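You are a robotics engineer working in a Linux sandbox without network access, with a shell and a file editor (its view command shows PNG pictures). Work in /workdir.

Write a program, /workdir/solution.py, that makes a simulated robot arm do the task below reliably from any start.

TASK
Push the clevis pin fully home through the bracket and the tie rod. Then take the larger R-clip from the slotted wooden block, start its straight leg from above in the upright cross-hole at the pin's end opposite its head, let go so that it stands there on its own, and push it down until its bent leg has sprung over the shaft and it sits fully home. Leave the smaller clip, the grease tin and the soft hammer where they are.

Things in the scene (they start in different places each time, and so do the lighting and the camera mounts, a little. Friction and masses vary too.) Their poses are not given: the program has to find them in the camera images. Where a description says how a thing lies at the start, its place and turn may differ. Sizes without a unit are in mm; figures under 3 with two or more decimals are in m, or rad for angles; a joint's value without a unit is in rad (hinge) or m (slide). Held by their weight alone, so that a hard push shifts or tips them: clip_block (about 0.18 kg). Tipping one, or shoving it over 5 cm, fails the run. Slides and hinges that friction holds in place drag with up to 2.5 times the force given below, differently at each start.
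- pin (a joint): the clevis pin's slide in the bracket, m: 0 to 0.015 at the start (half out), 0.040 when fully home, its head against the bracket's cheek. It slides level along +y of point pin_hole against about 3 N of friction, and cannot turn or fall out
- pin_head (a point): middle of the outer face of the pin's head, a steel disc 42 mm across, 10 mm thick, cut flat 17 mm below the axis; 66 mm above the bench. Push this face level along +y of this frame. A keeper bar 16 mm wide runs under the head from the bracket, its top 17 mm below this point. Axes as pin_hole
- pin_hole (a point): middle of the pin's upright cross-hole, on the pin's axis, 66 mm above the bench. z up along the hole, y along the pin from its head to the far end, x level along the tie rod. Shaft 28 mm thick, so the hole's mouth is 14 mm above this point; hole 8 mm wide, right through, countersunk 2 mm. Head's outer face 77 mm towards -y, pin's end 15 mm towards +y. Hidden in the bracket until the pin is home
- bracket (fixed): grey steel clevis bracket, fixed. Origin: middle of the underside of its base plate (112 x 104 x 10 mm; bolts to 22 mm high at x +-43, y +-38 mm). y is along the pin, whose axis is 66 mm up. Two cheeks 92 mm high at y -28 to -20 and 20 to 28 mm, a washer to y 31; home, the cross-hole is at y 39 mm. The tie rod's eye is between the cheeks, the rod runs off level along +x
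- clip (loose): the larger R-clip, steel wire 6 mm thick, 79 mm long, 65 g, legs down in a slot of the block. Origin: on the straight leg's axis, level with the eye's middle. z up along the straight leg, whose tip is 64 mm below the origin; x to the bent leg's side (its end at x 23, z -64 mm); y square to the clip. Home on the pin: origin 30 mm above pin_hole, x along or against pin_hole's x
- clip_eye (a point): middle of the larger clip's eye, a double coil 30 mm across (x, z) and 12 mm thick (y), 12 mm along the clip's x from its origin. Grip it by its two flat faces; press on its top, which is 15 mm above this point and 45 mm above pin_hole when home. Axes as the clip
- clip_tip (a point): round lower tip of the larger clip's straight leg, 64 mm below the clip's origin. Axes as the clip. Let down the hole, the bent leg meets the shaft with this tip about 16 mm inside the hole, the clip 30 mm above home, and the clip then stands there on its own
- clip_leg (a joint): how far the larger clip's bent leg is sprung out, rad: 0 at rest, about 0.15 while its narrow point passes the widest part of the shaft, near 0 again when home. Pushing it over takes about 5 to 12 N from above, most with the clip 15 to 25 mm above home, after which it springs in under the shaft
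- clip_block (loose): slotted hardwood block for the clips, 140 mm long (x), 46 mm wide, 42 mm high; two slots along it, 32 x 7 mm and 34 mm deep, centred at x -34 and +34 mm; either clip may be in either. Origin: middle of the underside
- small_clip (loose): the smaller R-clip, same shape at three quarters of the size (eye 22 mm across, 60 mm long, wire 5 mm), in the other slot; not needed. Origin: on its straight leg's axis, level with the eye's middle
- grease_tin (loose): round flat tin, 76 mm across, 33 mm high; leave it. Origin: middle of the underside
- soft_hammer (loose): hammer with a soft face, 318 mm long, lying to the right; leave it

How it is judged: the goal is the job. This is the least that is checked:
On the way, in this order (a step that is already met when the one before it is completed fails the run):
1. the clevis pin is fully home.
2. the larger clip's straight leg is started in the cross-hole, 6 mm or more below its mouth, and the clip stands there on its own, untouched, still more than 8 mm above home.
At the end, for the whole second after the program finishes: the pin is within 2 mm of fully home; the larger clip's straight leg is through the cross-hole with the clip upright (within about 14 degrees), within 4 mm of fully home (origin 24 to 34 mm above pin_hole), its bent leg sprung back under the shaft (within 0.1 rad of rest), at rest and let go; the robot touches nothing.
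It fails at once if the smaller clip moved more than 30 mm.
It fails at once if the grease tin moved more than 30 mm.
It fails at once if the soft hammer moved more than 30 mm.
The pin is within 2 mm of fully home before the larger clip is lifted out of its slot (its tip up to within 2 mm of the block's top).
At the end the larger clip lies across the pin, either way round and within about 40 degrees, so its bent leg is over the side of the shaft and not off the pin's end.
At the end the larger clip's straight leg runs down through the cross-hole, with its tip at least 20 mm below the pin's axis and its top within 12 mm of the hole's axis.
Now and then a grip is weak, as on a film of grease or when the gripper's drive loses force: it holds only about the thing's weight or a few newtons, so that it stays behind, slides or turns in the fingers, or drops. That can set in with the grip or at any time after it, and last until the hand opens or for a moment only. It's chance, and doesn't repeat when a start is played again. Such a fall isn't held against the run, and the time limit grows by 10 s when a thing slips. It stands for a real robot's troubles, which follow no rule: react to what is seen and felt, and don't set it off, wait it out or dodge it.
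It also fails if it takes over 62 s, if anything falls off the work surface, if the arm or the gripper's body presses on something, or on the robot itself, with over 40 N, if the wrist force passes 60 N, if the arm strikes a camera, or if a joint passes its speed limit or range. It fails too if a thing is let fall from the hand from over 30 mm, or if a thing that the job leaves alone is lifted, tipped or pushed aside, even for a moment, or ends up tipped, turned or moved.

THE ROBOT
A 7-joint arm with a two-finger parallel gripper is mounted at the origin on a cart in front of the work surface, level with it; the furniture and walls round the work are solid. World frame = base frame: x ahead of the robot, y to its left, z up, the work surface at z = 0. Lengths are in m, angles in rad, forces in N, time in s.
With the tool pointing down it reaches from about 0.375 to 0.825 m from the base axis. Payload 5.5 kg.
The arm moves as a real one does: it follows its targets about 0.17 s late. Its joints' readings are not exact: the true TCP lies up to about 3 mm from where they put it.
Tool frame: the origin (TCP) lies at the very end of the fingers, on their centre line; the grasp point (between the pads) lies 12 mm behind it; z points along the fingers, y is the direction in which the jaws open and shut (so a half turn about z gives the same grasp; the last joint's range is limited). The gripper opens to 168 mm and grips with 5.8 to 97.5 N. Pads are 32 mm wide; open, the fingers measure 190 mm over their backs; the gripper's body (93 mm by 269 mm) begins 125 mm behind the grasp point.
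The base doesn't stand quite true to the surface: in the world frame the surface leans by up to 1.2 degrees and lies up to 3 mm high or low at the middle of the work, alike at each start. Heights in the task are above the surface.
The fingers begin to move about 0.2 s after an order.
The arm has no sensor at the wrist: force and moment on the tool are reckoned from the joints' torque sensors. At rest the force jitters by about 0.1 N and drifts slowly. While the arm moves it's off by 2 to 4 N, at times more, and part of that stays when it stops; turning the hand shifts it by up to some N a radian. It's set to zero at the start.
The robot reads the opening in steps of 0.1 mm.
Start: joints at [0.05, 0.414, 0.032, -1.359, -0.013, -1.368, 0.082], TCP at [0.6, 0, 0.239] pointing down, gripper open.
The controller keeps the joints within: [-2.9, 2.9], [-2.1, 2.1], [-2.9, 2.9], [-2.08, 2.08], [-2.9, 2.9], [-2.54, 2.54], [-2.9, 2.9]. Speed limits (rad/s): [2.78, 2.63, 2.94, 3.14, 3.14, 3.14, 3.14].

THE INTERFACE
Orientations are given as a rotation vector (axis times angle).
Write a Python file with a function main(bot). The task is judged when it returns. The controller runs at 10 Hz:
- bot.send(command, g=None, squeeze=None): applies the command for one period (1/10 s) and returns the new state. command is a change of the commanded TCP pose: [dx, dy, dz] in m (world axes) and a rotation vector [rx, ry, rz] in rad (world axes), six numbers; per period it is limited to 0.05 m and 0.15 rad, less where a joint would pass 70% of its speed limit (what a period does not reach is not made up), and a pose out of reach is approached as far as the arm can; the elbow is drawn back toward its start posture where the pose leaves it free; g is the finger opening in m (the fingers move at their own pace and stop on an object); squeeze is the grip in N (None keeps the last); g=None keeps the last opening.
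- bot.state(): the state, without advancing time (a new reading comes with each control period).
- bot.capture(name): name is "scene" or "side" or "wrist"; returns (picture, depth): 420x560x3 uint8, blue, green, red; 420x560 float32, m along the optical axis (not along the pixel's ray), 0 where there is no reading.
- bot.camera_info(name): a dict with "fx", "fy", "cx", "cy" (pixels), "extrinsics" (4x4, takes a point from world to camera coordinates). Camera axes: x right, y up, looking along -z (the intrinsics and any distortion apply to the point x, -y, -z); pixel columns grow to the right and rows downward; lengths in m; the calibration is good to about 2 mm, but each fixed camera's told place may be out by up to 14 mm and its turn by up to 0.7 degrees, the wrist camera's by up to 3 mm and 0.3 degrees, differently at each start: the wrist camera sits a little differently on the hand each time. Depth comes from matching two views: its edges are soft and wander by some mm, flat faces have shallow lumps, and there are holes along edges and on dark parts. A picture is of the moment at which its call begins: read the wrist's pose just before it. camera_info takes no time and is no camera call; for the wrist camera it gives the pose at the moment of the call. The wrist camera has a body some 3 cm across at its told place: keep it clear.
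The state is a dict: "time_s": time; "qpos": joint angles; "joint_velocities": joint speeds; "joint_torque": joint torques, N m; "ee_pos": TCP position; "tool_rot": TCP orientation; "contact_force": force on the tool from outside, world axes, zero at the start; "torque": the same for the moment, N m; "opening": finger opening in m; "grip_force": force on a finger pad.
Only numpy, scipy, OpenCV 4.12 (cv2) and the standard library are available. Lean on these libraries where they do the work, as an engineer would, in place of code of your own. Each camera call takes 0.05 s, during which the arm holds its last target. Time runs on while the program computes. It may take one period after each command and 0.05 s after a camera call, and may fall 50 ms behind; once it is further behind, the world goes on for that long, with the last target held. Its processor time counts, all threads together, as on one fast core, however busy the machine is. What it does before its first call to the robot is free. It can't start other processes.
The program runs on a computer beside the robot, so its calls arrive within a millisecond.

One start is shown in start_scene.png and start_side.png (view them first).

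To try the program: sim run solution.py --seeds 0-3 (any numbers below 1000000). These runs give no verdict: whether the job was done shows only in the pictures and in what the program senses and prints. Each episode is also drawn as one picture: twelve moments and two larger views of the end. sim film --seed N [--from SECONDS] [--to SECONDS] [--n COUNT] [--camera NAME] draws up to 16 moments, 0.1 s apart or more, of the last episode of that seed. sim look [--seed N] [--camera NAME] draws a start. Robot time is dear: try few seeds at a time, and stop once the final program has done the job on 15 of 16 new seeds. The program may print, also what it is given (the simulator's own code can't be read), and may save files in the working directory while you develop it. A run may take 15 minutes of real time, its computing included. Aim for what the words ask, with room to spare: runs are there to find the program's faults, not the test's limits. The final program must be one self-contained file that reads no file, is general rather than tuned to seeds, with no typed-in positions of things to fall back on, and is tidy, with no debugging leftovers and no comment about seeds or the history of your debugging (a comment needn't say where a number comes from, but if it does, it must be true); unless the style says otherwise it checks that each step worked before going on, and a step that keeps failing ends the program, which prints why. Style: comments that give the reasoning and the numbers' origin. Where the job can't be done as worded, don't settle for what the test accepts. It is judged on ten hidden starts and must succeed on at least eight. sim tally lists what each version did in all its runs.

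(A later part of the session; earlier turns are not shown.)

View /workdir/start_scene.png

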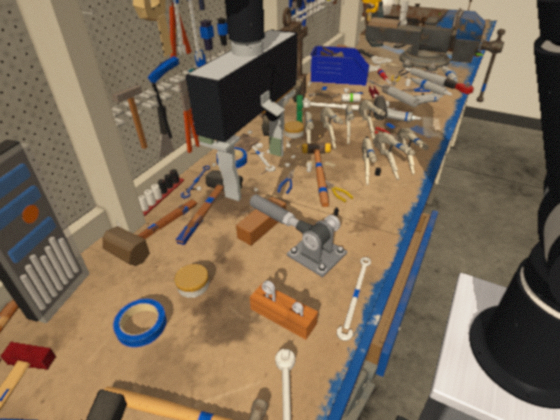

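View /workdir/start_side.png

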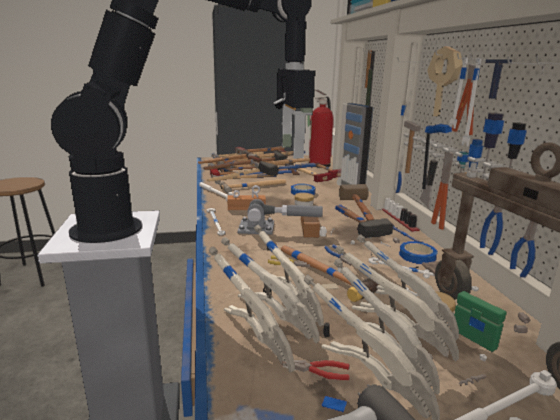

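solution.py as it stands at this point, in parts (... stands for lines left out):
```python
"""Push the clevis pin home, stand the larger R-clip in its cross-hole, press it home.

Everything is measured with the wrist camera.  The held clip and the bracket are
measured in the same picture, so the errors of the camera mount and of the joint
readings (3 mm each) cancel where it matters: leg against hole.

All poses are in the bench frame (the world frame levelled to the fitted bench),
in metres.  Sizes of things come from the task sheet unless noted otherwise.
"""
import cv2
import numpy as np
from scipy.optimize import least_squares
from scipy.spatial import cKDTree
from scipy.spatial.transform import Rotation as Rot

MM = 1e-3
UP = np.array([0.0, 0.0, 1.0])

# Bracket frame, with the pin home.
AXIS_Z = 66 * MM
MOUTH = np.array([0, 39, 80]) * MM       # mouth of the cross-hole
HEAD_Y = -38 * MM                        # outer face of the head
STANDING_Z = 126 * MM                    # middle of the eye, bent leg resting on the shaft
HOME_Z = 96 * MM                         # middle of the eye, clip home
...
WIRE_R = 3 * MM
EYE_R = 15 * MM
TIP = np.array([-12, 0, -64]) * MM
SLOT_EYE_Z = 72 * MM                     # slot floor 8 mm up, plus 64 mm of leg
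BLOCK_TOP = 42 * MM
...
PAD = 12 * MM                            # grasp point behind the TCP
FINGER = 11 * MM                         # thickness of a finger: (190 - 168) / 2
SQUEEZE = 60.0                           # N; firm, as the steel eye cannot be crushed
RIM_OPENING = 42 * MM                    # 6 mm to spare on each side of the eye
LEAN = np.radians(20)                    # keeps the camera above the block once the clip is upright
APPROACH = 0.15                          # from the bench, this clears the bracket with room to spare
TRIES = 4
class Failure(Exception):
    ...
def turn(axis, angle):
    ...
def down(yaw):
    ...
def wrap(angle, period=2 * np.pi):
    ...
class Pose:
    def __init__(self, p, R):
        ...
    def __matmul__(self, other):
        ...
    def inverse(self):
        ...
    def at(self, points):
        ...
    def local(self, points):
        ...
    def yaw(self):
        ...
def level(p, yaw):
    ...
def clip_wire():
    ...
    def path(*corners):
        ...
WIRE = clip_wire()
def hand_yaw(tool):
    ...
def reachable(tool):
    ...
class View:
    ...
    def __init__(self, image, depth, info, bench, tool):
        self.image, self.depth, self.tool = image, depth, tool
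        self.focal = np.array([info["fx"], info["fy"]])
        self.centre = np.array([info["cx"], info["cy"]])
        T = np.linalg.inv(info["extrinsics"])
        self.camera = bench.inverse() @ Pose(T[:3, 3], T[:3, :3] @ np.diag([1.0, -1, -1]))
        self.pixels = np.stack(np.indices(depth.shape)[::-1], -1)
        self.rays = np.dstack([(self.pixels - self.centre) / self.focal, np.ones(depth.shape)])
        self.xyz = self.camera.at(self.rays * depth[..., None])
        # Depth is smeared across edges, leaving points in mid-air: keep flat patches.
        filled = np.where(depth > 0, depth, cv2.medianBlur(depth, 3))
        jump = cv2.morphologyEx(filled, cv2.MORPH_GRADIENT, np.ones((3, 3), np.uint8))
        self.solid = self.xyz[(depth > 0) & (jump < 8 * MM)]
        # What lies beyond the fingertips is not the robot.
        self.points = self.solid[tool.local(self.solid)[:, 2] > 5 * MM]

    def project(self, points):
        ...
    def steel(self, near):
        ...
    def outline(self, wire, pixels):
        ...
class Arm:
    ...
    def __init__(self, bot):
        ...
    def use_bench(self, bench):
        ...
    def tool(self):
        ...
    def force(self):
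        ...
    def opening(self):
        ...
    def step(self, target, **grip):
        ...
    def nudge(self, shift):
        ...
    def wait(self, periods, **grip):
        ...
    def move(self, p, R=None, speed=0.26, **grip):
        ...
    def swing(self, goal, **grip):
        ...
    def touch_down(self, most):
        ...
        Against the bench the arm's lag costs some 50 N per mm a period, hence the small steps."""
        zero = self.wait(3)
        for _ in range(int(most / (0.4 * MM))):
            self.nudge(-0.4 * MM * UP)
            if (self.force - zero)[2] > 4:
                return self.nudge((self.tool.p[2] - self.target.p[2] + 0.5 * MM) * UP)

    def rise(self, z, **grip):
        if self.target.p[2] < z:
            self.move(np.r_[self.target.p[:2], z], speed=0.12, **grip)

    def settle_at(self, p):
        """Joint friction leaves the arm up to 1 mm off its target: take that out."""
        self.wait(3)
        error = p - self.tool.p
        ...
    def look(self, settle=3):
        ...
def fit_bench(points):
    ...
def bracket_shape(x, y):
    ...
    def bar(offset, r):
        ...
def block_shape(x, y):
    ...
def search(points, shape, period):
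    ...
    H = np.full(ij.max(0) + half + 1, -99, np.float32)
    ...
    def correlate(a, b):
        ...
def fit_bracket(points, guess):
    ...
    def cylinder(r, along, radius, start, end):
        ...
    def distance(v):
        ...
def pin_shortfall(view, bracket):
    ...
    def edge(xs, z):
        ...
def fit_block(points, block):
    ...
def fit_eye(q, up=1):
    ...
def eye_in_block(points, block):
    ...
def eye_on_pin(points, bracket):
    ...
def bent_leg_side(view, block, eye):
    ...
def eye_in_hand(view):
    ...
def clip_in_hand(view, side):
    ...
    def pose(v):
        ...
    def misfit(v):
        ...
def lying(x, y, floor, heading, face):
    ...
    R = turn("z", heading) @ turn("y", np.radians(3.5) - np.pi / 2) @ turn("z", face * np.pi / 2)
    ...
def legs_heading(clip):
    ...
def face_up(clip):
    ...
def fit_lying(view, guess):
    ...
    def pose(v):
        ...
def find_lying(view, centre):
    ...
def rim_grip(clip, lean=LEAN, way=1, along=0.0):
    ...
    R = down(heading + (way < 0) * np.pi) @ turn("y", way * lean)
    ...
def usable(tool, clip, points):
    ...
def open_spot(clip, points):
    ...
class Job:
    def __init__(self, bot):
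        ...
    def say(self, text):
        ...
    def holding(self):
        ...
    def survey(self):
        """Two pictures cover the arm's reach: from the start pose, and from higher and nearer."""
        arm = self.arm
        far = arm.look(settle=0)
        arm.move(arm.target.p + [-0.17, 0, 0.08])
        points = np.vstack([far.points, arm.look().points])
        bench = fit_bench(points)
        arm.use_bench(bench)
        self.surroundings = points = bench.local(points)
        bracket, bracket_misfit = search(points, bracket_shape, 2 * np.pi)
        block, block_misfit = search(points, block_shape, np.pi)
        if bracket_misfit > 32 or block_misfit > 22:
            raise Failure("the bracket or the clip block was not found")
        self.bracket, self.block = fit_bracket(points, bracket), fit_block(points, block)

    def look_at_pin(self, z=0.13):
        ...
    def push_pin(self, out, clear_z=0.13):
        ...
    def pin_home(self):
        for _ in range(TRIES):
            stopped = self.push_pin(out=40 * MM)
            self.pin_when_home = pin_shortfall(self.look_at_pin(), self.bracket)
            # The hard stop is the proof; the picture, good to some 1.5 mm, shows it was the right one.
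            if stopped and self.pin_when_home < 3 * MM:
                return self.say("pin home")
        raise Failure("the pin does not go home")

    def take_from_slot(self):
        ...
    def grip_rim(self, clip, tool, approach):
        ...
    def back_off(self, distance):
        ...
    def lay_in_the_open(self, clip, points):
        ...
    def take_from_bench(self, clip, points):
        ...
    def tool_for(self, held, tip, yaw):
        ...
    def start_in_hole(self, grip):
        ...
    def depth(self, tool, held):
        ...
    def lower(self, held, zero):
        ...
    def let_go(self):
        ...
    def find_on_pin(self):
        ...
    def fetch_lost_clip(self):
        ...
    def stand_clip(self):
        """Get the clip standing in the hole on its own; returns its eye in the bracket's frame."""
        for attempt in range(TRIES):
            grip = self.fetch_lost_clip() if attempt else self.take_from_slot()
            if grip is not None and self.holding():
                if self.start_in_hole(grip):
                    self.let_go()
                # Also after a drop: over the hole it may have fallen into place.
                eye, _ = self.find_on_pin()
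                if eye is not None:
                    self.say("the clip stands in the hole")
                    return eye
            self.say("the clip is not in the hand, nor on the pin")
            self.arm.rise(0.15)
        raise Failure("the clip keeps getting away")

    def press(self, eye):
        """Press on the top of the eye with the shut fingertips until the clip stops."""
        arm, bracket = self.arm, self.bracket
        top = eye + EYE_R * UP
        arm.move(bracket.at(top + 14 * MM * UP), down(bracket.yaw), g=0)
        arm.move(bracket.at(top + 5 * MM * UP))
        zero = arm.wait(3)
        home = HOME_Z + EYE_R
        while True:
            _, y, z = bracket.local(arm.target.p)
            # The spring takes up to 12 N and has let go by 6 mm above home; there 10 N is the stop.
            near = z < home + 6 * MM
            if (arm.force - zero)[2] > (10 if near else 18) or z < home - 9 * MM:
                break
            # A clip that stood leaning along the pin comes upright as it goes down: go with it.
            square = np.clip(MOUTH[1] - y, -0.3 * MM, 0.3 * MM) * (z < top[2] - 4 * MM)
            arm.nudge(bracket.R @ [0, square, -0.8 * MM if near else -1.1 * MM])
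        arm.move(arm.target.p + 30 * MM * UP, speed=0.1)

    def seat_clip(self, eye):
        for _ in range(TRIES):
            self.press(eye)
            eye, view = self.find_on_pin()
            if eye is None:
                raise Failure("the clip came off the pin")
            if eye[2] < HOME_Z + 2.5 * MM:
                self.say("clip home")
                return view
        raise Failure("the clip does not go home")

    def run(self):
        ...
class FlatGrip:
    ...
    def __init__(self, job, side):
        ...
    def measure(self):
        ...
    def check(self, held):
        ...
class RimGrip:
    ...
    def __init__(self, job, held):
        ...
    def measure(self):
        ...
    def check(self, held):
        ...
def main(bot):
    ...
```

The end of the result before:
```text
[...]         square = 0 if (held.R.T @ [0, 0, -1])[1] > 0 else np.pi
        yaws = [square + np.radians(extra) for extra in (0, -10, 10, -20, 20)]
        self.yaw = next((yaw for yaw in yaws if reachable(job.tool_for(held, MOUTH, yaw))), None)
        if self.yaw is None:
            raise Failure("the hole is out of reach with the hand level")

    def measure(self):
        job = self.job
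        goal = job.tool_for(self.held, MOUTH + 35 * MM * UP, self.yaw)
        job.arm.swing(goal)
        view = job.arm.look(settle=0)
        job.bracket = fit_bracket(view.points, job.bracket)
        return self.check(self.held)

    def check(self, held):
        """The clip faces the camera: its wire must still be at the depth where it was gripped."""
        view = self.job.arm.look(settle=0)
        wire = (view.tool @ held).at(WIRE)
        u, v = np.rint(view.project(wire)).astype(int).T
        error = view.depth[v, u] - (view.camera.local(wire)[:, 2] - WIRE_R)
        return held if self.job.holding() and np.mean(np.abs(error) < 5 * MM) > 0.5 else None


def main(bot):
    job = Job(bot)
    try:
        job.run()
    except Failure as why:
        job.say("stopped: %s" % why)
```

```bash
cd /workdir; python3 - <<'E'
s=open('solution.py').read()
def rep(a,b):
    global s
    assert a in s,a
    s=s.replace(a,b)
rep('''    def rise(self, z, **grip):
        if self.target.p[2] < z:
            self.move(np.r_[self.target.p[:2], z], speed=0.12, **grip)''','''    def rise(self, z):
        if self.target.p[2] < z:
            self.move(np.r_[self.target.p[:2], z], speed=0.12)''')
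rep("self.rays = np.dstack","rays = np.dstack"); rep("self.rays *","rays *")
rep("        if bracket_misfit > 32","        # True matches misfit by about 20 and 14 mm, mostly from cells along steep edges.\n        if bracket_misfit > 32")
rep("def press(self, eye):","def press(self, eye, extra):")
rep('until the clip stops."""','until the clip stops.\n\n        `extra` is force allowed beyond the usual, in N."""')
rep("> (10 if near else 18) or","> extra + (10 if near else 18) or")
rep('''        for _ in range(TRIES):
            self.press(eye)''','''        for attempt in range(TRIES):
            self.press(eye, extra=3 * attempt)''')
rep('''            self.say("clip home")''','''            self.say("clip home, its eye %.1f mm above the pin's axis" % ((eye[2] - AXIS_Z) / MM))''')
rep("Sizes of things come from the task sheet unless noted otherwise.\n","""Sizes of things come from the task sheet unless noted otherwise.

A weak grip is met as it shows: a clip that has moved in the fingers is measured
again, one that stayed in its slot is gripped again, and one that fell flat on
the bench is picked up by the rim of its eye and tipped upright.
""")
open('solution.py','w').write(s)
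E
cat > flip.py <<'E'

_w=wrap
def wrap(a,p=2*np.pi): return _w(a,p)+np.pi
_b=bent_leg_side
def bent_leg_side(*a):
    r=_b(*a); print('side',r); return r
E
cat > miss.py <<'E'

_t=Job.tool_for
def tool_for(self,held,tip,yaw):
    if not hasattr(self,'missed'): self.missed=1; tip=tip+[0,.008,0]
    return _t(self,held,tip,yaw)
Job.tool_for=tool_for
E
cat solution.py flip.py rec.py > dev.py; sim run dev.py --seeds 5; cat solution.py miss.py rec.py > dev2.py; sim run dev2.py --seeds 17
```

```text
seed 5: ran (34.23 s, 1.83 s of it while the program computed)
  peaks (forces smoothed over 0.04 s; joint_speed as a share of its limit): {'wrist_N': 21.35, 'joint_speed': 0.47}
  printed:
      8.7 s  pin home
    side -1
     26.6 s  the clip stands in the hole
     32.8 s  clip home, its eye 28.9 mm above the pin's axis
     32.8 s  done
    d/r220074928.pkl
seed 5 drawn, picture: /workdir/pics/film_24_5.png
1 run
seed 17: ran (35.76 s, 2.21 s of it while the program computed)
  peaks (forces smoothed over 0.04 s; joint_speed as a share of its limit): {'wrist_N': 21.89, 'joint_speed': 0.4}
  printed:
      9.5 s  pin home
     19.2 s  the clip slipped or missed the hole
     27.5 s  the clip stands in the hole
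     34.4 s  clip home, its eye 28.2 mm above the pin's axis
     34.4 s  done
    d/r220207447.pkl
seed 17 drawn, picture: /workdir/pics/film_25_17.png
1 run
```

```bash
cd /workdir; sim run solution.py --seeds 100-107
```

```text
seed 100: ran (30.23 s, 0.93 s of it while the program computed)
  peaks (forces smoothed over 0.04 s; joint_speed as a share of its limit): {'wrist_N': 16.41, 'joint_speed': 0.57}
  printed:
      8.5 s  pin home
     22.1 s  the clip stands in the hole
     28.8 s  clip home, its eye 28.7 mm above the pin's axis
     28.8 s  done
seed 101: ran (31.17 s, 0.68 s of it while the program computed)
  peaks (forces smoothed over 0.04 s; joint_speed as a share of its limit): {'wrist_N': 20.5, 'joint_speed': 0.48}
  printed:
      8.9 s  pin home
     23.0 s  the clip stands in the hole
     29.8 s  clip home, its eye 28.8 mm above the pin's axis
     29.8 s  done
seed 102: ran (29.32 s, 0.72 s of it while the program computed)
  peaks (forces smoothed over 0.04 s; joint_speed as a share of its limit): {'wrist_N': 18.47, 'joint_speed': 0.43}
  printed:
      8.4 s  pin home
     21.5 s  the clip stands in the hole
     27.9 s  clip home, its eye 28.8 mm above the pin's axis
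     27.9 s  done
seed 103: ran (31.04 s, 0.64 s of it while the program computed)
  peaks (forces smoothed over 0.04 s; joint_speed as a share of its limit): {'wrist_N': 20.47, 'joint_speed': 0.45}
  printed:
      9.0 s  pin home
     23.0 s  the clip stands in the hole
     29.6 s  clip home, its eye 28.8 mm above the pin's axis
     29.6 s  done
seed 104: ran (30.12 s, 0.62 s of it while the program computed)
  peaks (forces smoothed over 0.04 s; joint_speed as a share of its limit): {'wrist_N': 20.61, 'joint_speed': 0.45}
  printed:
      8.4 s  pin home
     22.0 s  the clip stands in the hole
     28.8 s  clip home, its eye 28.3 mm above the pin's axis
     28.8 s  done
seed 105: ran (29.95 s, 0.75 s of it while the program computed)
  peaks (forces smoothed over 0.04 s; joint_speed as a share of its limit): {'wrist_N': 17.1, 'joint_speed': 0.39}
  printed:
      8.6 s  pin home
     21.9 s  the clip stands in the hole
     28.6 s  clip home, its eye 28.6 mm above the pin's axis
     28.6 s  done
seed 106: ran (31.08 s, 1.18 s of it while the program computed)
  peaks (forces smoothed over 0.04 s; joint_speed as a share of its limit): {'wrist_N': 18.99, 'joint_speed': 0.36}
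  printed:
      8.9 s  pin home
     22.7 s  the clip stands in the hole
     29.7 s  clip home, its eye 28.7 mm above the pin's axis
     29.7 s  done
seed 107: ran (30.0 s, 0.6 s of it while the program computed)
  peaks (forces smoothed over 0.04 s; joint_speed as a share of its limit): {'wrist_N': 25.76, 'joint_speed': 0.41}
  printed:
      8.5 s  pin home
     21.8 s  the clip stands in the hole
     28.6 s  clip home, its eye 28.4 mm above the pin's axis
     28.6 s  done
seed 100 drawn, picture: /workdir/pics/film_33_100.png
seed 101 drawn, picture: /workdir/pics/film_33_101.png
seed 102 drawn, picture: /workdir/pics/film_33_102.png
seed 103 drawn, picture: /workdir/pics/film_33_103.png
seed 104 drawn, picture: /workdir/pics/film_33_104.png
seed 105 drawn, picture: /workdir/pics/film_33_105.png
seed 106 drawn, picture: /workdir/pics/film_33_106.png
seed 107 drawn, picture: /workdir/pics/film_33_107.png
8 run
```

```bash
cd /workdir; sim run solution.py --seeds 108-115; sim tally
```

```text
seed 108: ran (30.32 s, 1.23 s of it while the program computed)
  peaks (forces smoothed over 0.04 s; joint_speed as a share of its limit): {'wrist_N': 23.49, 'joint_speed': 0.39}
  printed:
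      8.9 s  pin home
     22.5 s  the clip stands in the hole
     28.9 s  clip home, its eye 28.5 mm above the pin's axis
     28.9 s  done
seed 109: ran (30.44 s, 0.84 s of it while the program computed)
  peaks (forces smoothed over 0.04 s; joint_speed as a share of its limit): {'wrist_N': 16.58, 'joint_speed': 0.39}
  printed:
      8.8 s  pin home
     22.3 s  the clip stands in the hole
     29.1 s  clip home, its eye 28.5 mm above the pin's axis
     29.1 s  done
seed 110: ran (30.82 s, 1.12 s of it while the program computed)
  peaks (forces smoothed over 0.04 s; joint_speed as a share of its limit): {'wrist_N': 21.31, 'joint_speed': 0.46}
  printed:
      8.9 s  pin home
     22.4 s  the clip stands in the hole
     29.5 s  clip home, its eye 28.5 mm above the pin's axis
     29.5 s  done
seed 111: ran (32.01 s, 0.71 s of it while the program computed)
  peaks (forces smoothed over 0.04 s; joint_speed as a share of its limit): {'wrist_N': 25.5, 'joint_speed': 0.31}
  printed:
      9.0 s  pin home
     23.9 s  the clip stands in the hole
     30.7 s  clip home, its eye 28.9 mm above the pin's axis
     30.7 s  done
seed 112: ran (30.65 s, 0.85 s of it while the program computed)
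  peaks (forces smoothed over 0.04 s; joint_speed as a share of its limit): {'wrist_N': 17.29, 'joint_speed': 0.5}
  printed:
      8.8 s  pin home
     22.4 s  the clip stands in the hole
     29.3 s  clip home, its eye 28.8 mm above the pin's axis
     29.3 s  done
seed 113: ran (31.71 s, 0.61 s of it while the program computed)
  peaks (forces smoothed over 0.04 s; joint_speed as a share of its limit): {'wrist_N': 19.72, 'joint_speed': 0.43}
  printed:
      8.8 s  pin home
     23.7 s  the clip stands in the hole
     30.4 s  clip home, its eye 28.8 mm above the pin's axis
     30.4 s  done
seed 114: ran (30.64 s, 0.54 s of it while the program computed)
  peaks (forces smoothed over 0.04 s; joint_speed as a share of its limit): {'wrist_N': 21.0, 'joint_speed': 0.47}
  printed:
      8.8 s  pin home
     22.8 s  the clip stands in the hole
     29.2 s  clip home, its eye 28.5 mm above the pin's axis
     29.2 s  done
seed 115: ran (29.93 s, 0.53 s of it while the program computed)
  peaks (forces smoothed over 0.04 s; joint_speed as a share of its limit): {'wrist_N': 26.62, 'joint_speed': 0.44}
  printed:
      8.6 s  pin home
     22.3 s  the clip stands in the hole
     28.6 s  clip home, its eye 28.5 mm above the pin's axis
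     28.6 s  done
seed 108 drawn, picture: /workdir/pics/film_41_108.png
seed 109 drawn, picture: /workdir/pics/film_41_109.png
seed 110 drawn, picture: /workdir/pics/film_41_110.png
seed 111 drawn, picture: /workdir/pics/film_41_111.png
seed 112 drawn, picture: /workdir/pics/film_41_112.png
seed 113 drawn, picture: /workdir/pics/film_41_113.png
seed 114 drawn, picture: /workdir/pics/film_41_114.png
seed 115 drawn, picture: /workdir/pics/film_41_115.png
8 run
version 1, probe.py: 1 runs, on seeds 0; peak wrist force 0 N, highest fall 0 mm, largest shift of a thing to be left alone 0 mm
version 2, probe.py: 1 runs, on seeds 0; peak wrist force 2 N, highest fall 0 mm, largest shift of a thing to be left alone 0 mm
version 3, dev.py: 3 runs, on seeds 0-2; peak wrist force 25 N, highest fall 0 mm, largest shift of a thing to be left alone 2 mm
version 4, dev.py: 2 runs, on seeds 3-4; peak wrist force 22 N, highest fall 6 mm, largest shift of a thing to be left alone 2 mm
version 5, dev.py: 8 runs, on seeds 5-12; peak wrist force 24 N, highest fall 5 mm, largest shift of a thing to be left alone 2 mm
version 6, dev.py: 4 runs, on seeds 13-16; peak wrist force 23 N, highest fall 83 mm, largest shift of a thing to be left alone 4 mm
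version 7, dev.py: 2 runs, on seeds 13,16; peak wrist force 61 N, highest fall 81 mm, largest shift of a thing to be left alone 4 mm
version 8, dev.py: 2 runs, on seeds 15-16; peak wrist force 33 N, highest fall 71 mm, largest shift of a thing to be left alone 6 mm
version 9, dev.py: 1 runs, on seeds 5; peak wrist force 21 N, highest fall 5 mm, largest shift of a thing to be left alone 2 mm
version 10, dev2.py: 1 runs, on seeds 17; peak wrist force 22 N, highest fall 4 mm, largest shift of a thing to be left alone 2 mm
version 11, solution.py as it stands: 16 runs, on seeds 100-115; peak wrist force 27 N, highest fall 5 mm, largest shift of a thing to be left alone 3 mm
```

```bash
cd /workdir; python3 -c "
import cv2,numpy as np,glob
I=[]
for s in range(100,116):
    im=cv2.imread(glob.glob('pics/film_*_%d.png'%s)[0]); c=im[800:930,235:385]
    c=cv2.resize(cv2.convertScaleAbs(c,alpha=1.7),None,fx=3,fy=3,interpolation=cv2.INTER_CUBIC); cv2.putText(c,str(s),(5,20),0,.7,(0,255,255),2); I.append(c)
cv2.imwrite('v.png',np.vstack([np.hstack(I[k:k+4]) for k in range(0,16,4)]))"
cat solution.py dropex.py rec.py > dev.py; sim run dev.py --seeds 16,18,19
```

View /workdir/v.png

```text
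seed 16: ran (62.38 s, 1.93 s of it while the program computed)
  peaks (forces smoothed over 0.04 s; joint_speed as a share of its limit): {'wrist_N': 22.29, 'joint_speed': 0.6}
  printed:
      8.4 s  pin home
     13.9 s  the clip is not in the hand, nor on the pin
     15.3 s  the clip is still in its slot
    drop at 0.2
     24.1 s  the clip is not in the hand, nor on the pin
     25.4 s  the clip lies on the bench
     33.7 s  the clip is not in the hand, nor on the pin
     35.6 s  the clip lies on the bench
     54.0 s  the clip stands in the hole
     61.0 s  clip home, its eye 29.0 mm above the pin's axis
     61.0 s  done
    d/r220974967.pkl
seed 18: ran (55.86 s, 1.61 s of it while the program computed)
  peaks (forces smoothed over 0.04 s; joint_speed as a share of its limit): {'wrist_N': 34.82, 'joint_speed': 0.52}
  printed:
      8.2 s  pin home
    drop at 0.2
     16.7 s  the clip is not in the hand, nor on the pin
     17.9 s  the clip lies on the bench
     25.5 s  laying the clip in the open
     47.8 s  the clip stands in the hole
     54.5 s  clip home, its eye 28.7 mm above the pin's axis
     54.5 s  done
    d/r220910293.pkl
seed 19: ran (62.93 s, 2.62 s of it while the program computed)
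  peaks (forces smoothed over 0.04 s; joint_speed as a share of its limit): {'wrist_N': 15.27, 'joint_speed': 0.61}
  printed:
      8.0 s  pin home
    drop at 1.0
     16.7 s  the clip is not in the hand, nor on the pin
     17.9 s  the clip lies on the bench
     25.0 s  laying the clip in the open
     34.5 s  the clip is not in the hand, nor on the pin
     36.9 s  the clip lies on the bench
     54.8 s  the clip stands in the hole
     61.4 s  clip home, its eye 29.0 mm above the pin's axis
     61.4 s  done
    d/r220947874.pkl
seed 16 drawn, picture: /workdir/pics/film_44_16.png
seed 18 drawn, picture: /workdir/pics/film_44_18.png
seed 19 drawn, picture: /workdir/pics/film_44_19.png
3 run
```

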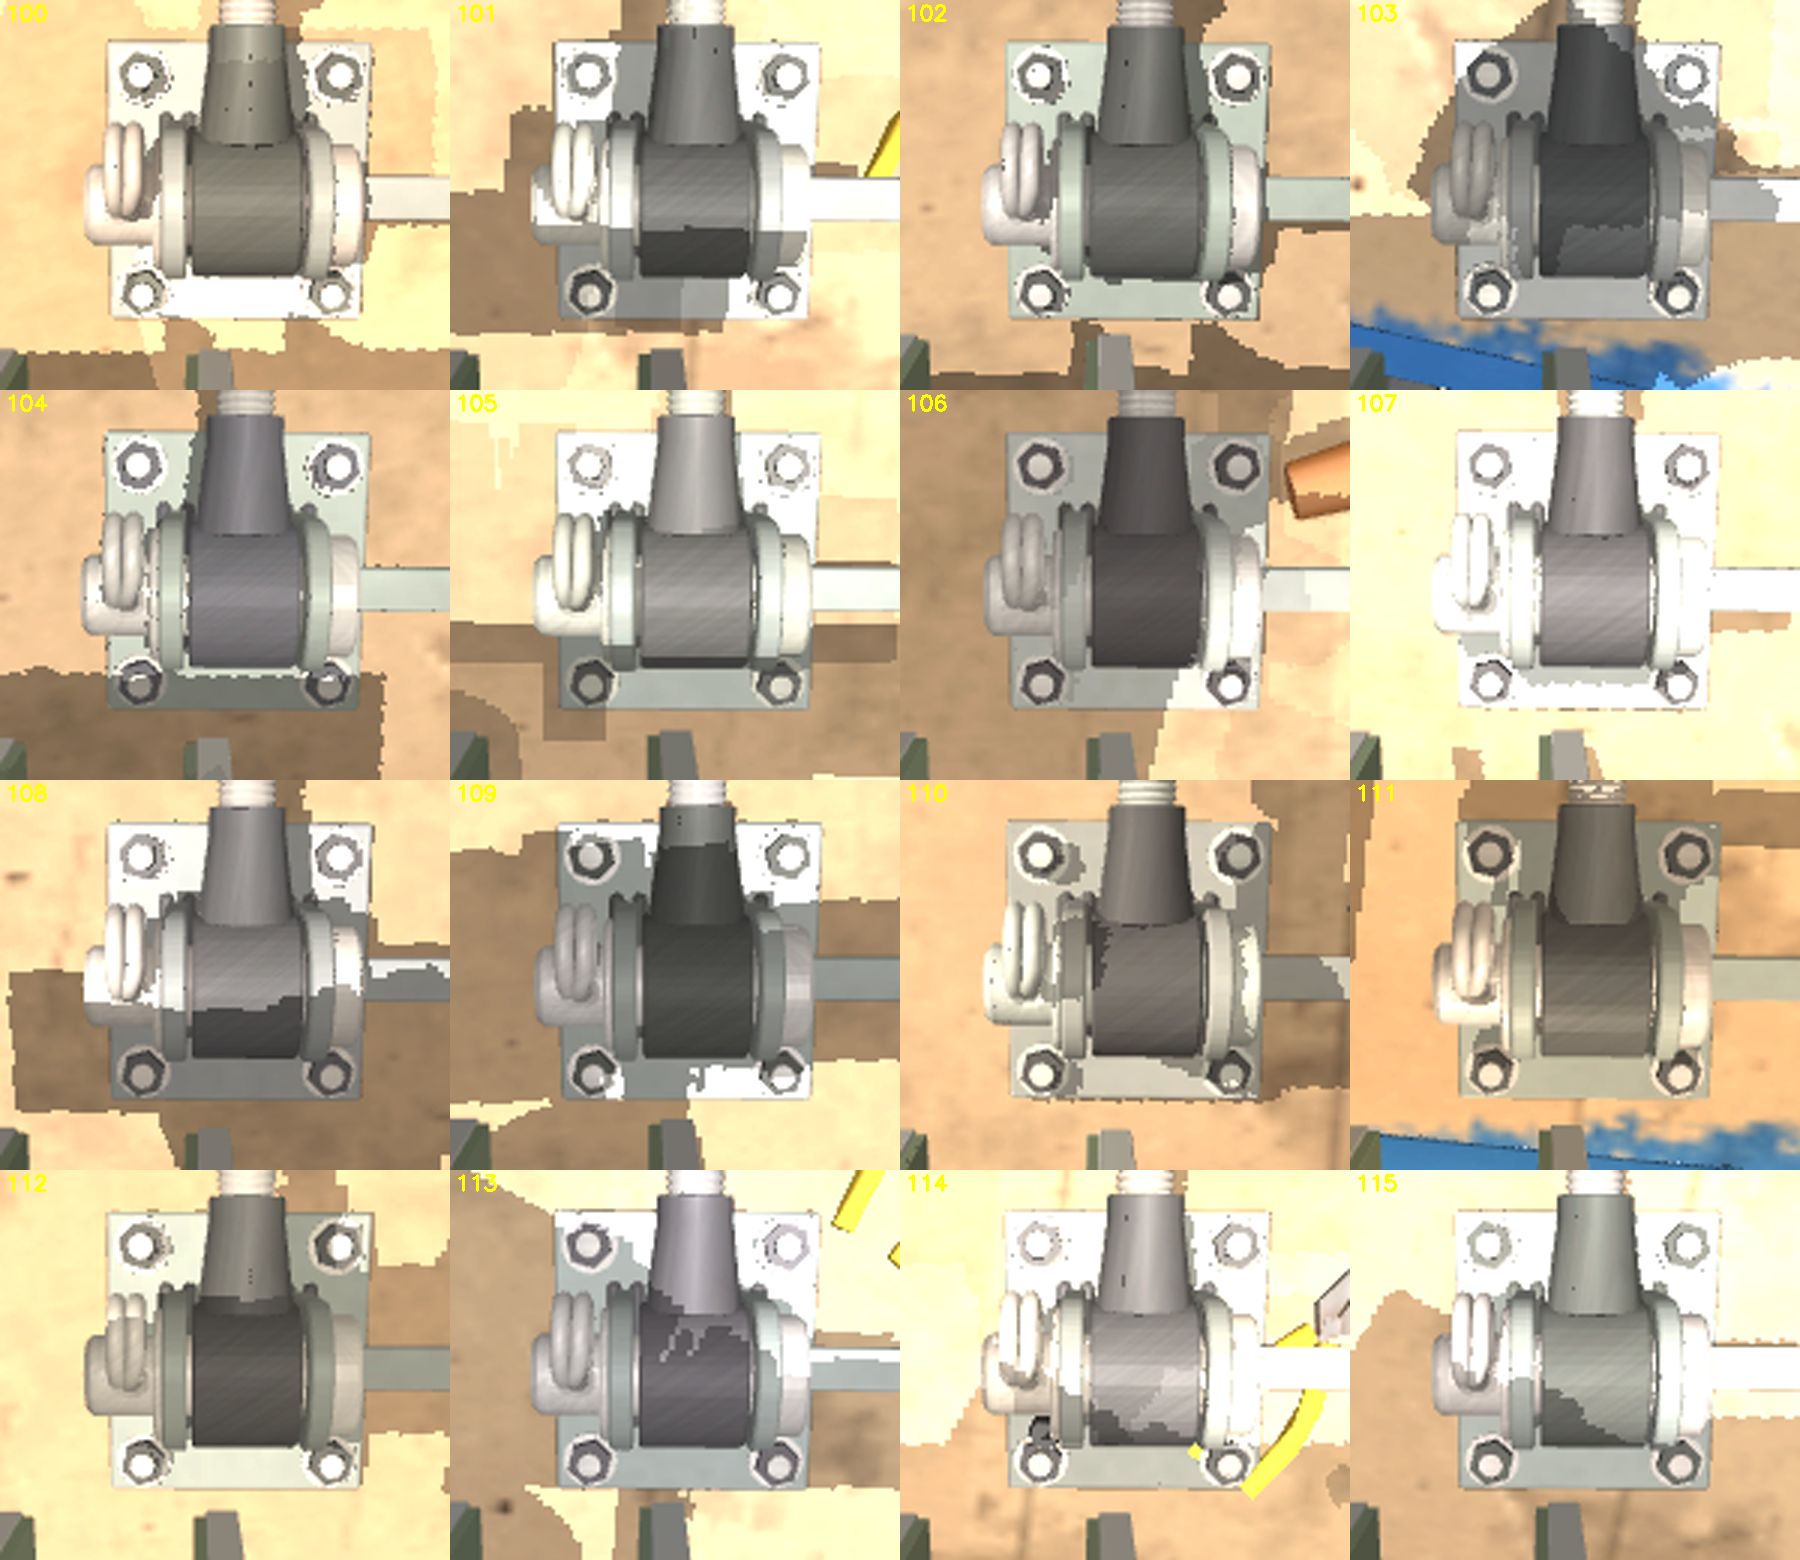

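```bash
cd /workdir; python3 - <<'E'
import pickle
for f,a,b in (('d/r220974967.pkl',30,34),('d/r220947874.pkl',29,35)):
    C,L=pickle.load(open(f,'rb'))
    print([(round(s['time_s'],1),round(s['ee_pos'][2]*1e3),round(s['opening']*1e3,1),round(s['grip_force']),k.get('g')) for c,k,s in L if a<s['time_s']<b][::2],'\n')
E
sim tally | tail -2; grep -n -i -e DBG -e seed -e "open(" solution.py; wc -l solution.py; mkdir -p dev && mv base.py dev.py dev2.py dropex.py ex.py flip.py miss.py kin.py L.npy probe.py rec.py t?.py u.py v.py v*.png d dev/; ls
```

```text
[(30.1, 11, 42.0, 0, None), (30.3, 11, 42.0, 0, None), (30.5, 11, 42.0, 0, None), (30.7, 10, 42.0, 0, None), (30.9, 9, 42.0, 0, None), (31.1, 8, 42.0, 0, None), (31.3, 7, 42.0, 0, None), (31.5, 6, 42.0, 0, None), (31.7, 5, 42.0, 0, None), (31.9, 5, 42.0, 2, None), (32.1, 5, 42.0, 5, 0), (32.3, 5, 29.3, 71, 0), (32.5, 5, 29.6, 30, 0), (33.0, 5, 30.3, 0, None), (33.2, 29, 9.3, 0, None), (33.4, 72, 0.4, 0, None), (33.6, 116, 0.4, 0, None), (33.8, 142, 0.4, 0, None)] 

[(29.1, 43, 42.0, 0, 0.042), (29.3, 44, 42.0, 0, 0.042), (29.5, 44, 42.0, 0, None), (29.7, 42, 42.0, 0, None), (29.9, 43, 42.0, 0, None), (30.1, 36, 42.0, 0, None), (30.3, 27, 42.0, 0, None), (30.8, 27, 42.0, 0, None), (31.0, 23, 42.0, 0, None), (31.2, 11, 42.0, 0, None), (31.4, 8, 42.0, 0, None), (31.6, 8, 42.0, 0, None), (31.8, 8, 42.0, 0, None), (32.0, 7, 42.0, 0, None), (32.2, 6, 42.0, 0, None), (32.4, 5, 42.0, 0, None), (32.6, 5, 42.0, 5, None), (32.8, 5, 42.0, 7, 0), (33.0, 5, 29.3, 74, 0), (33.2, 5, 29.7, 25, 0), (33.8, 5, 30.3, 0, None), (34.0, 29, 10.9, 0, None), (34.2, 72, 0.4, 0, None), (34.4, 116, 0.4, 0, None), (34.6, 142, 0.4, 0, None), (34.8, 146, 0.4, 0, 0.16)] 

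version 11, solution.py as it stands: 16 runs, on seeds 100-115; peak wrist force 27 N, highest fall 5 mm, largest shift of a thing to be left alone 3 mm
version 12, dev.py: 3 runs, on seeds 16,18-19; peak wrist force 35 N, highest fall 82 mm, largest shift of a thing to be left alone 2 mm
721:    def lay_in_the_open(self, clip, points):
749:            clip, approach = self.lay_in_the_open(clip, points), 40 * MM
950 solution.py
dev
pics
solution.py
start_scene.png
start_side.png
```

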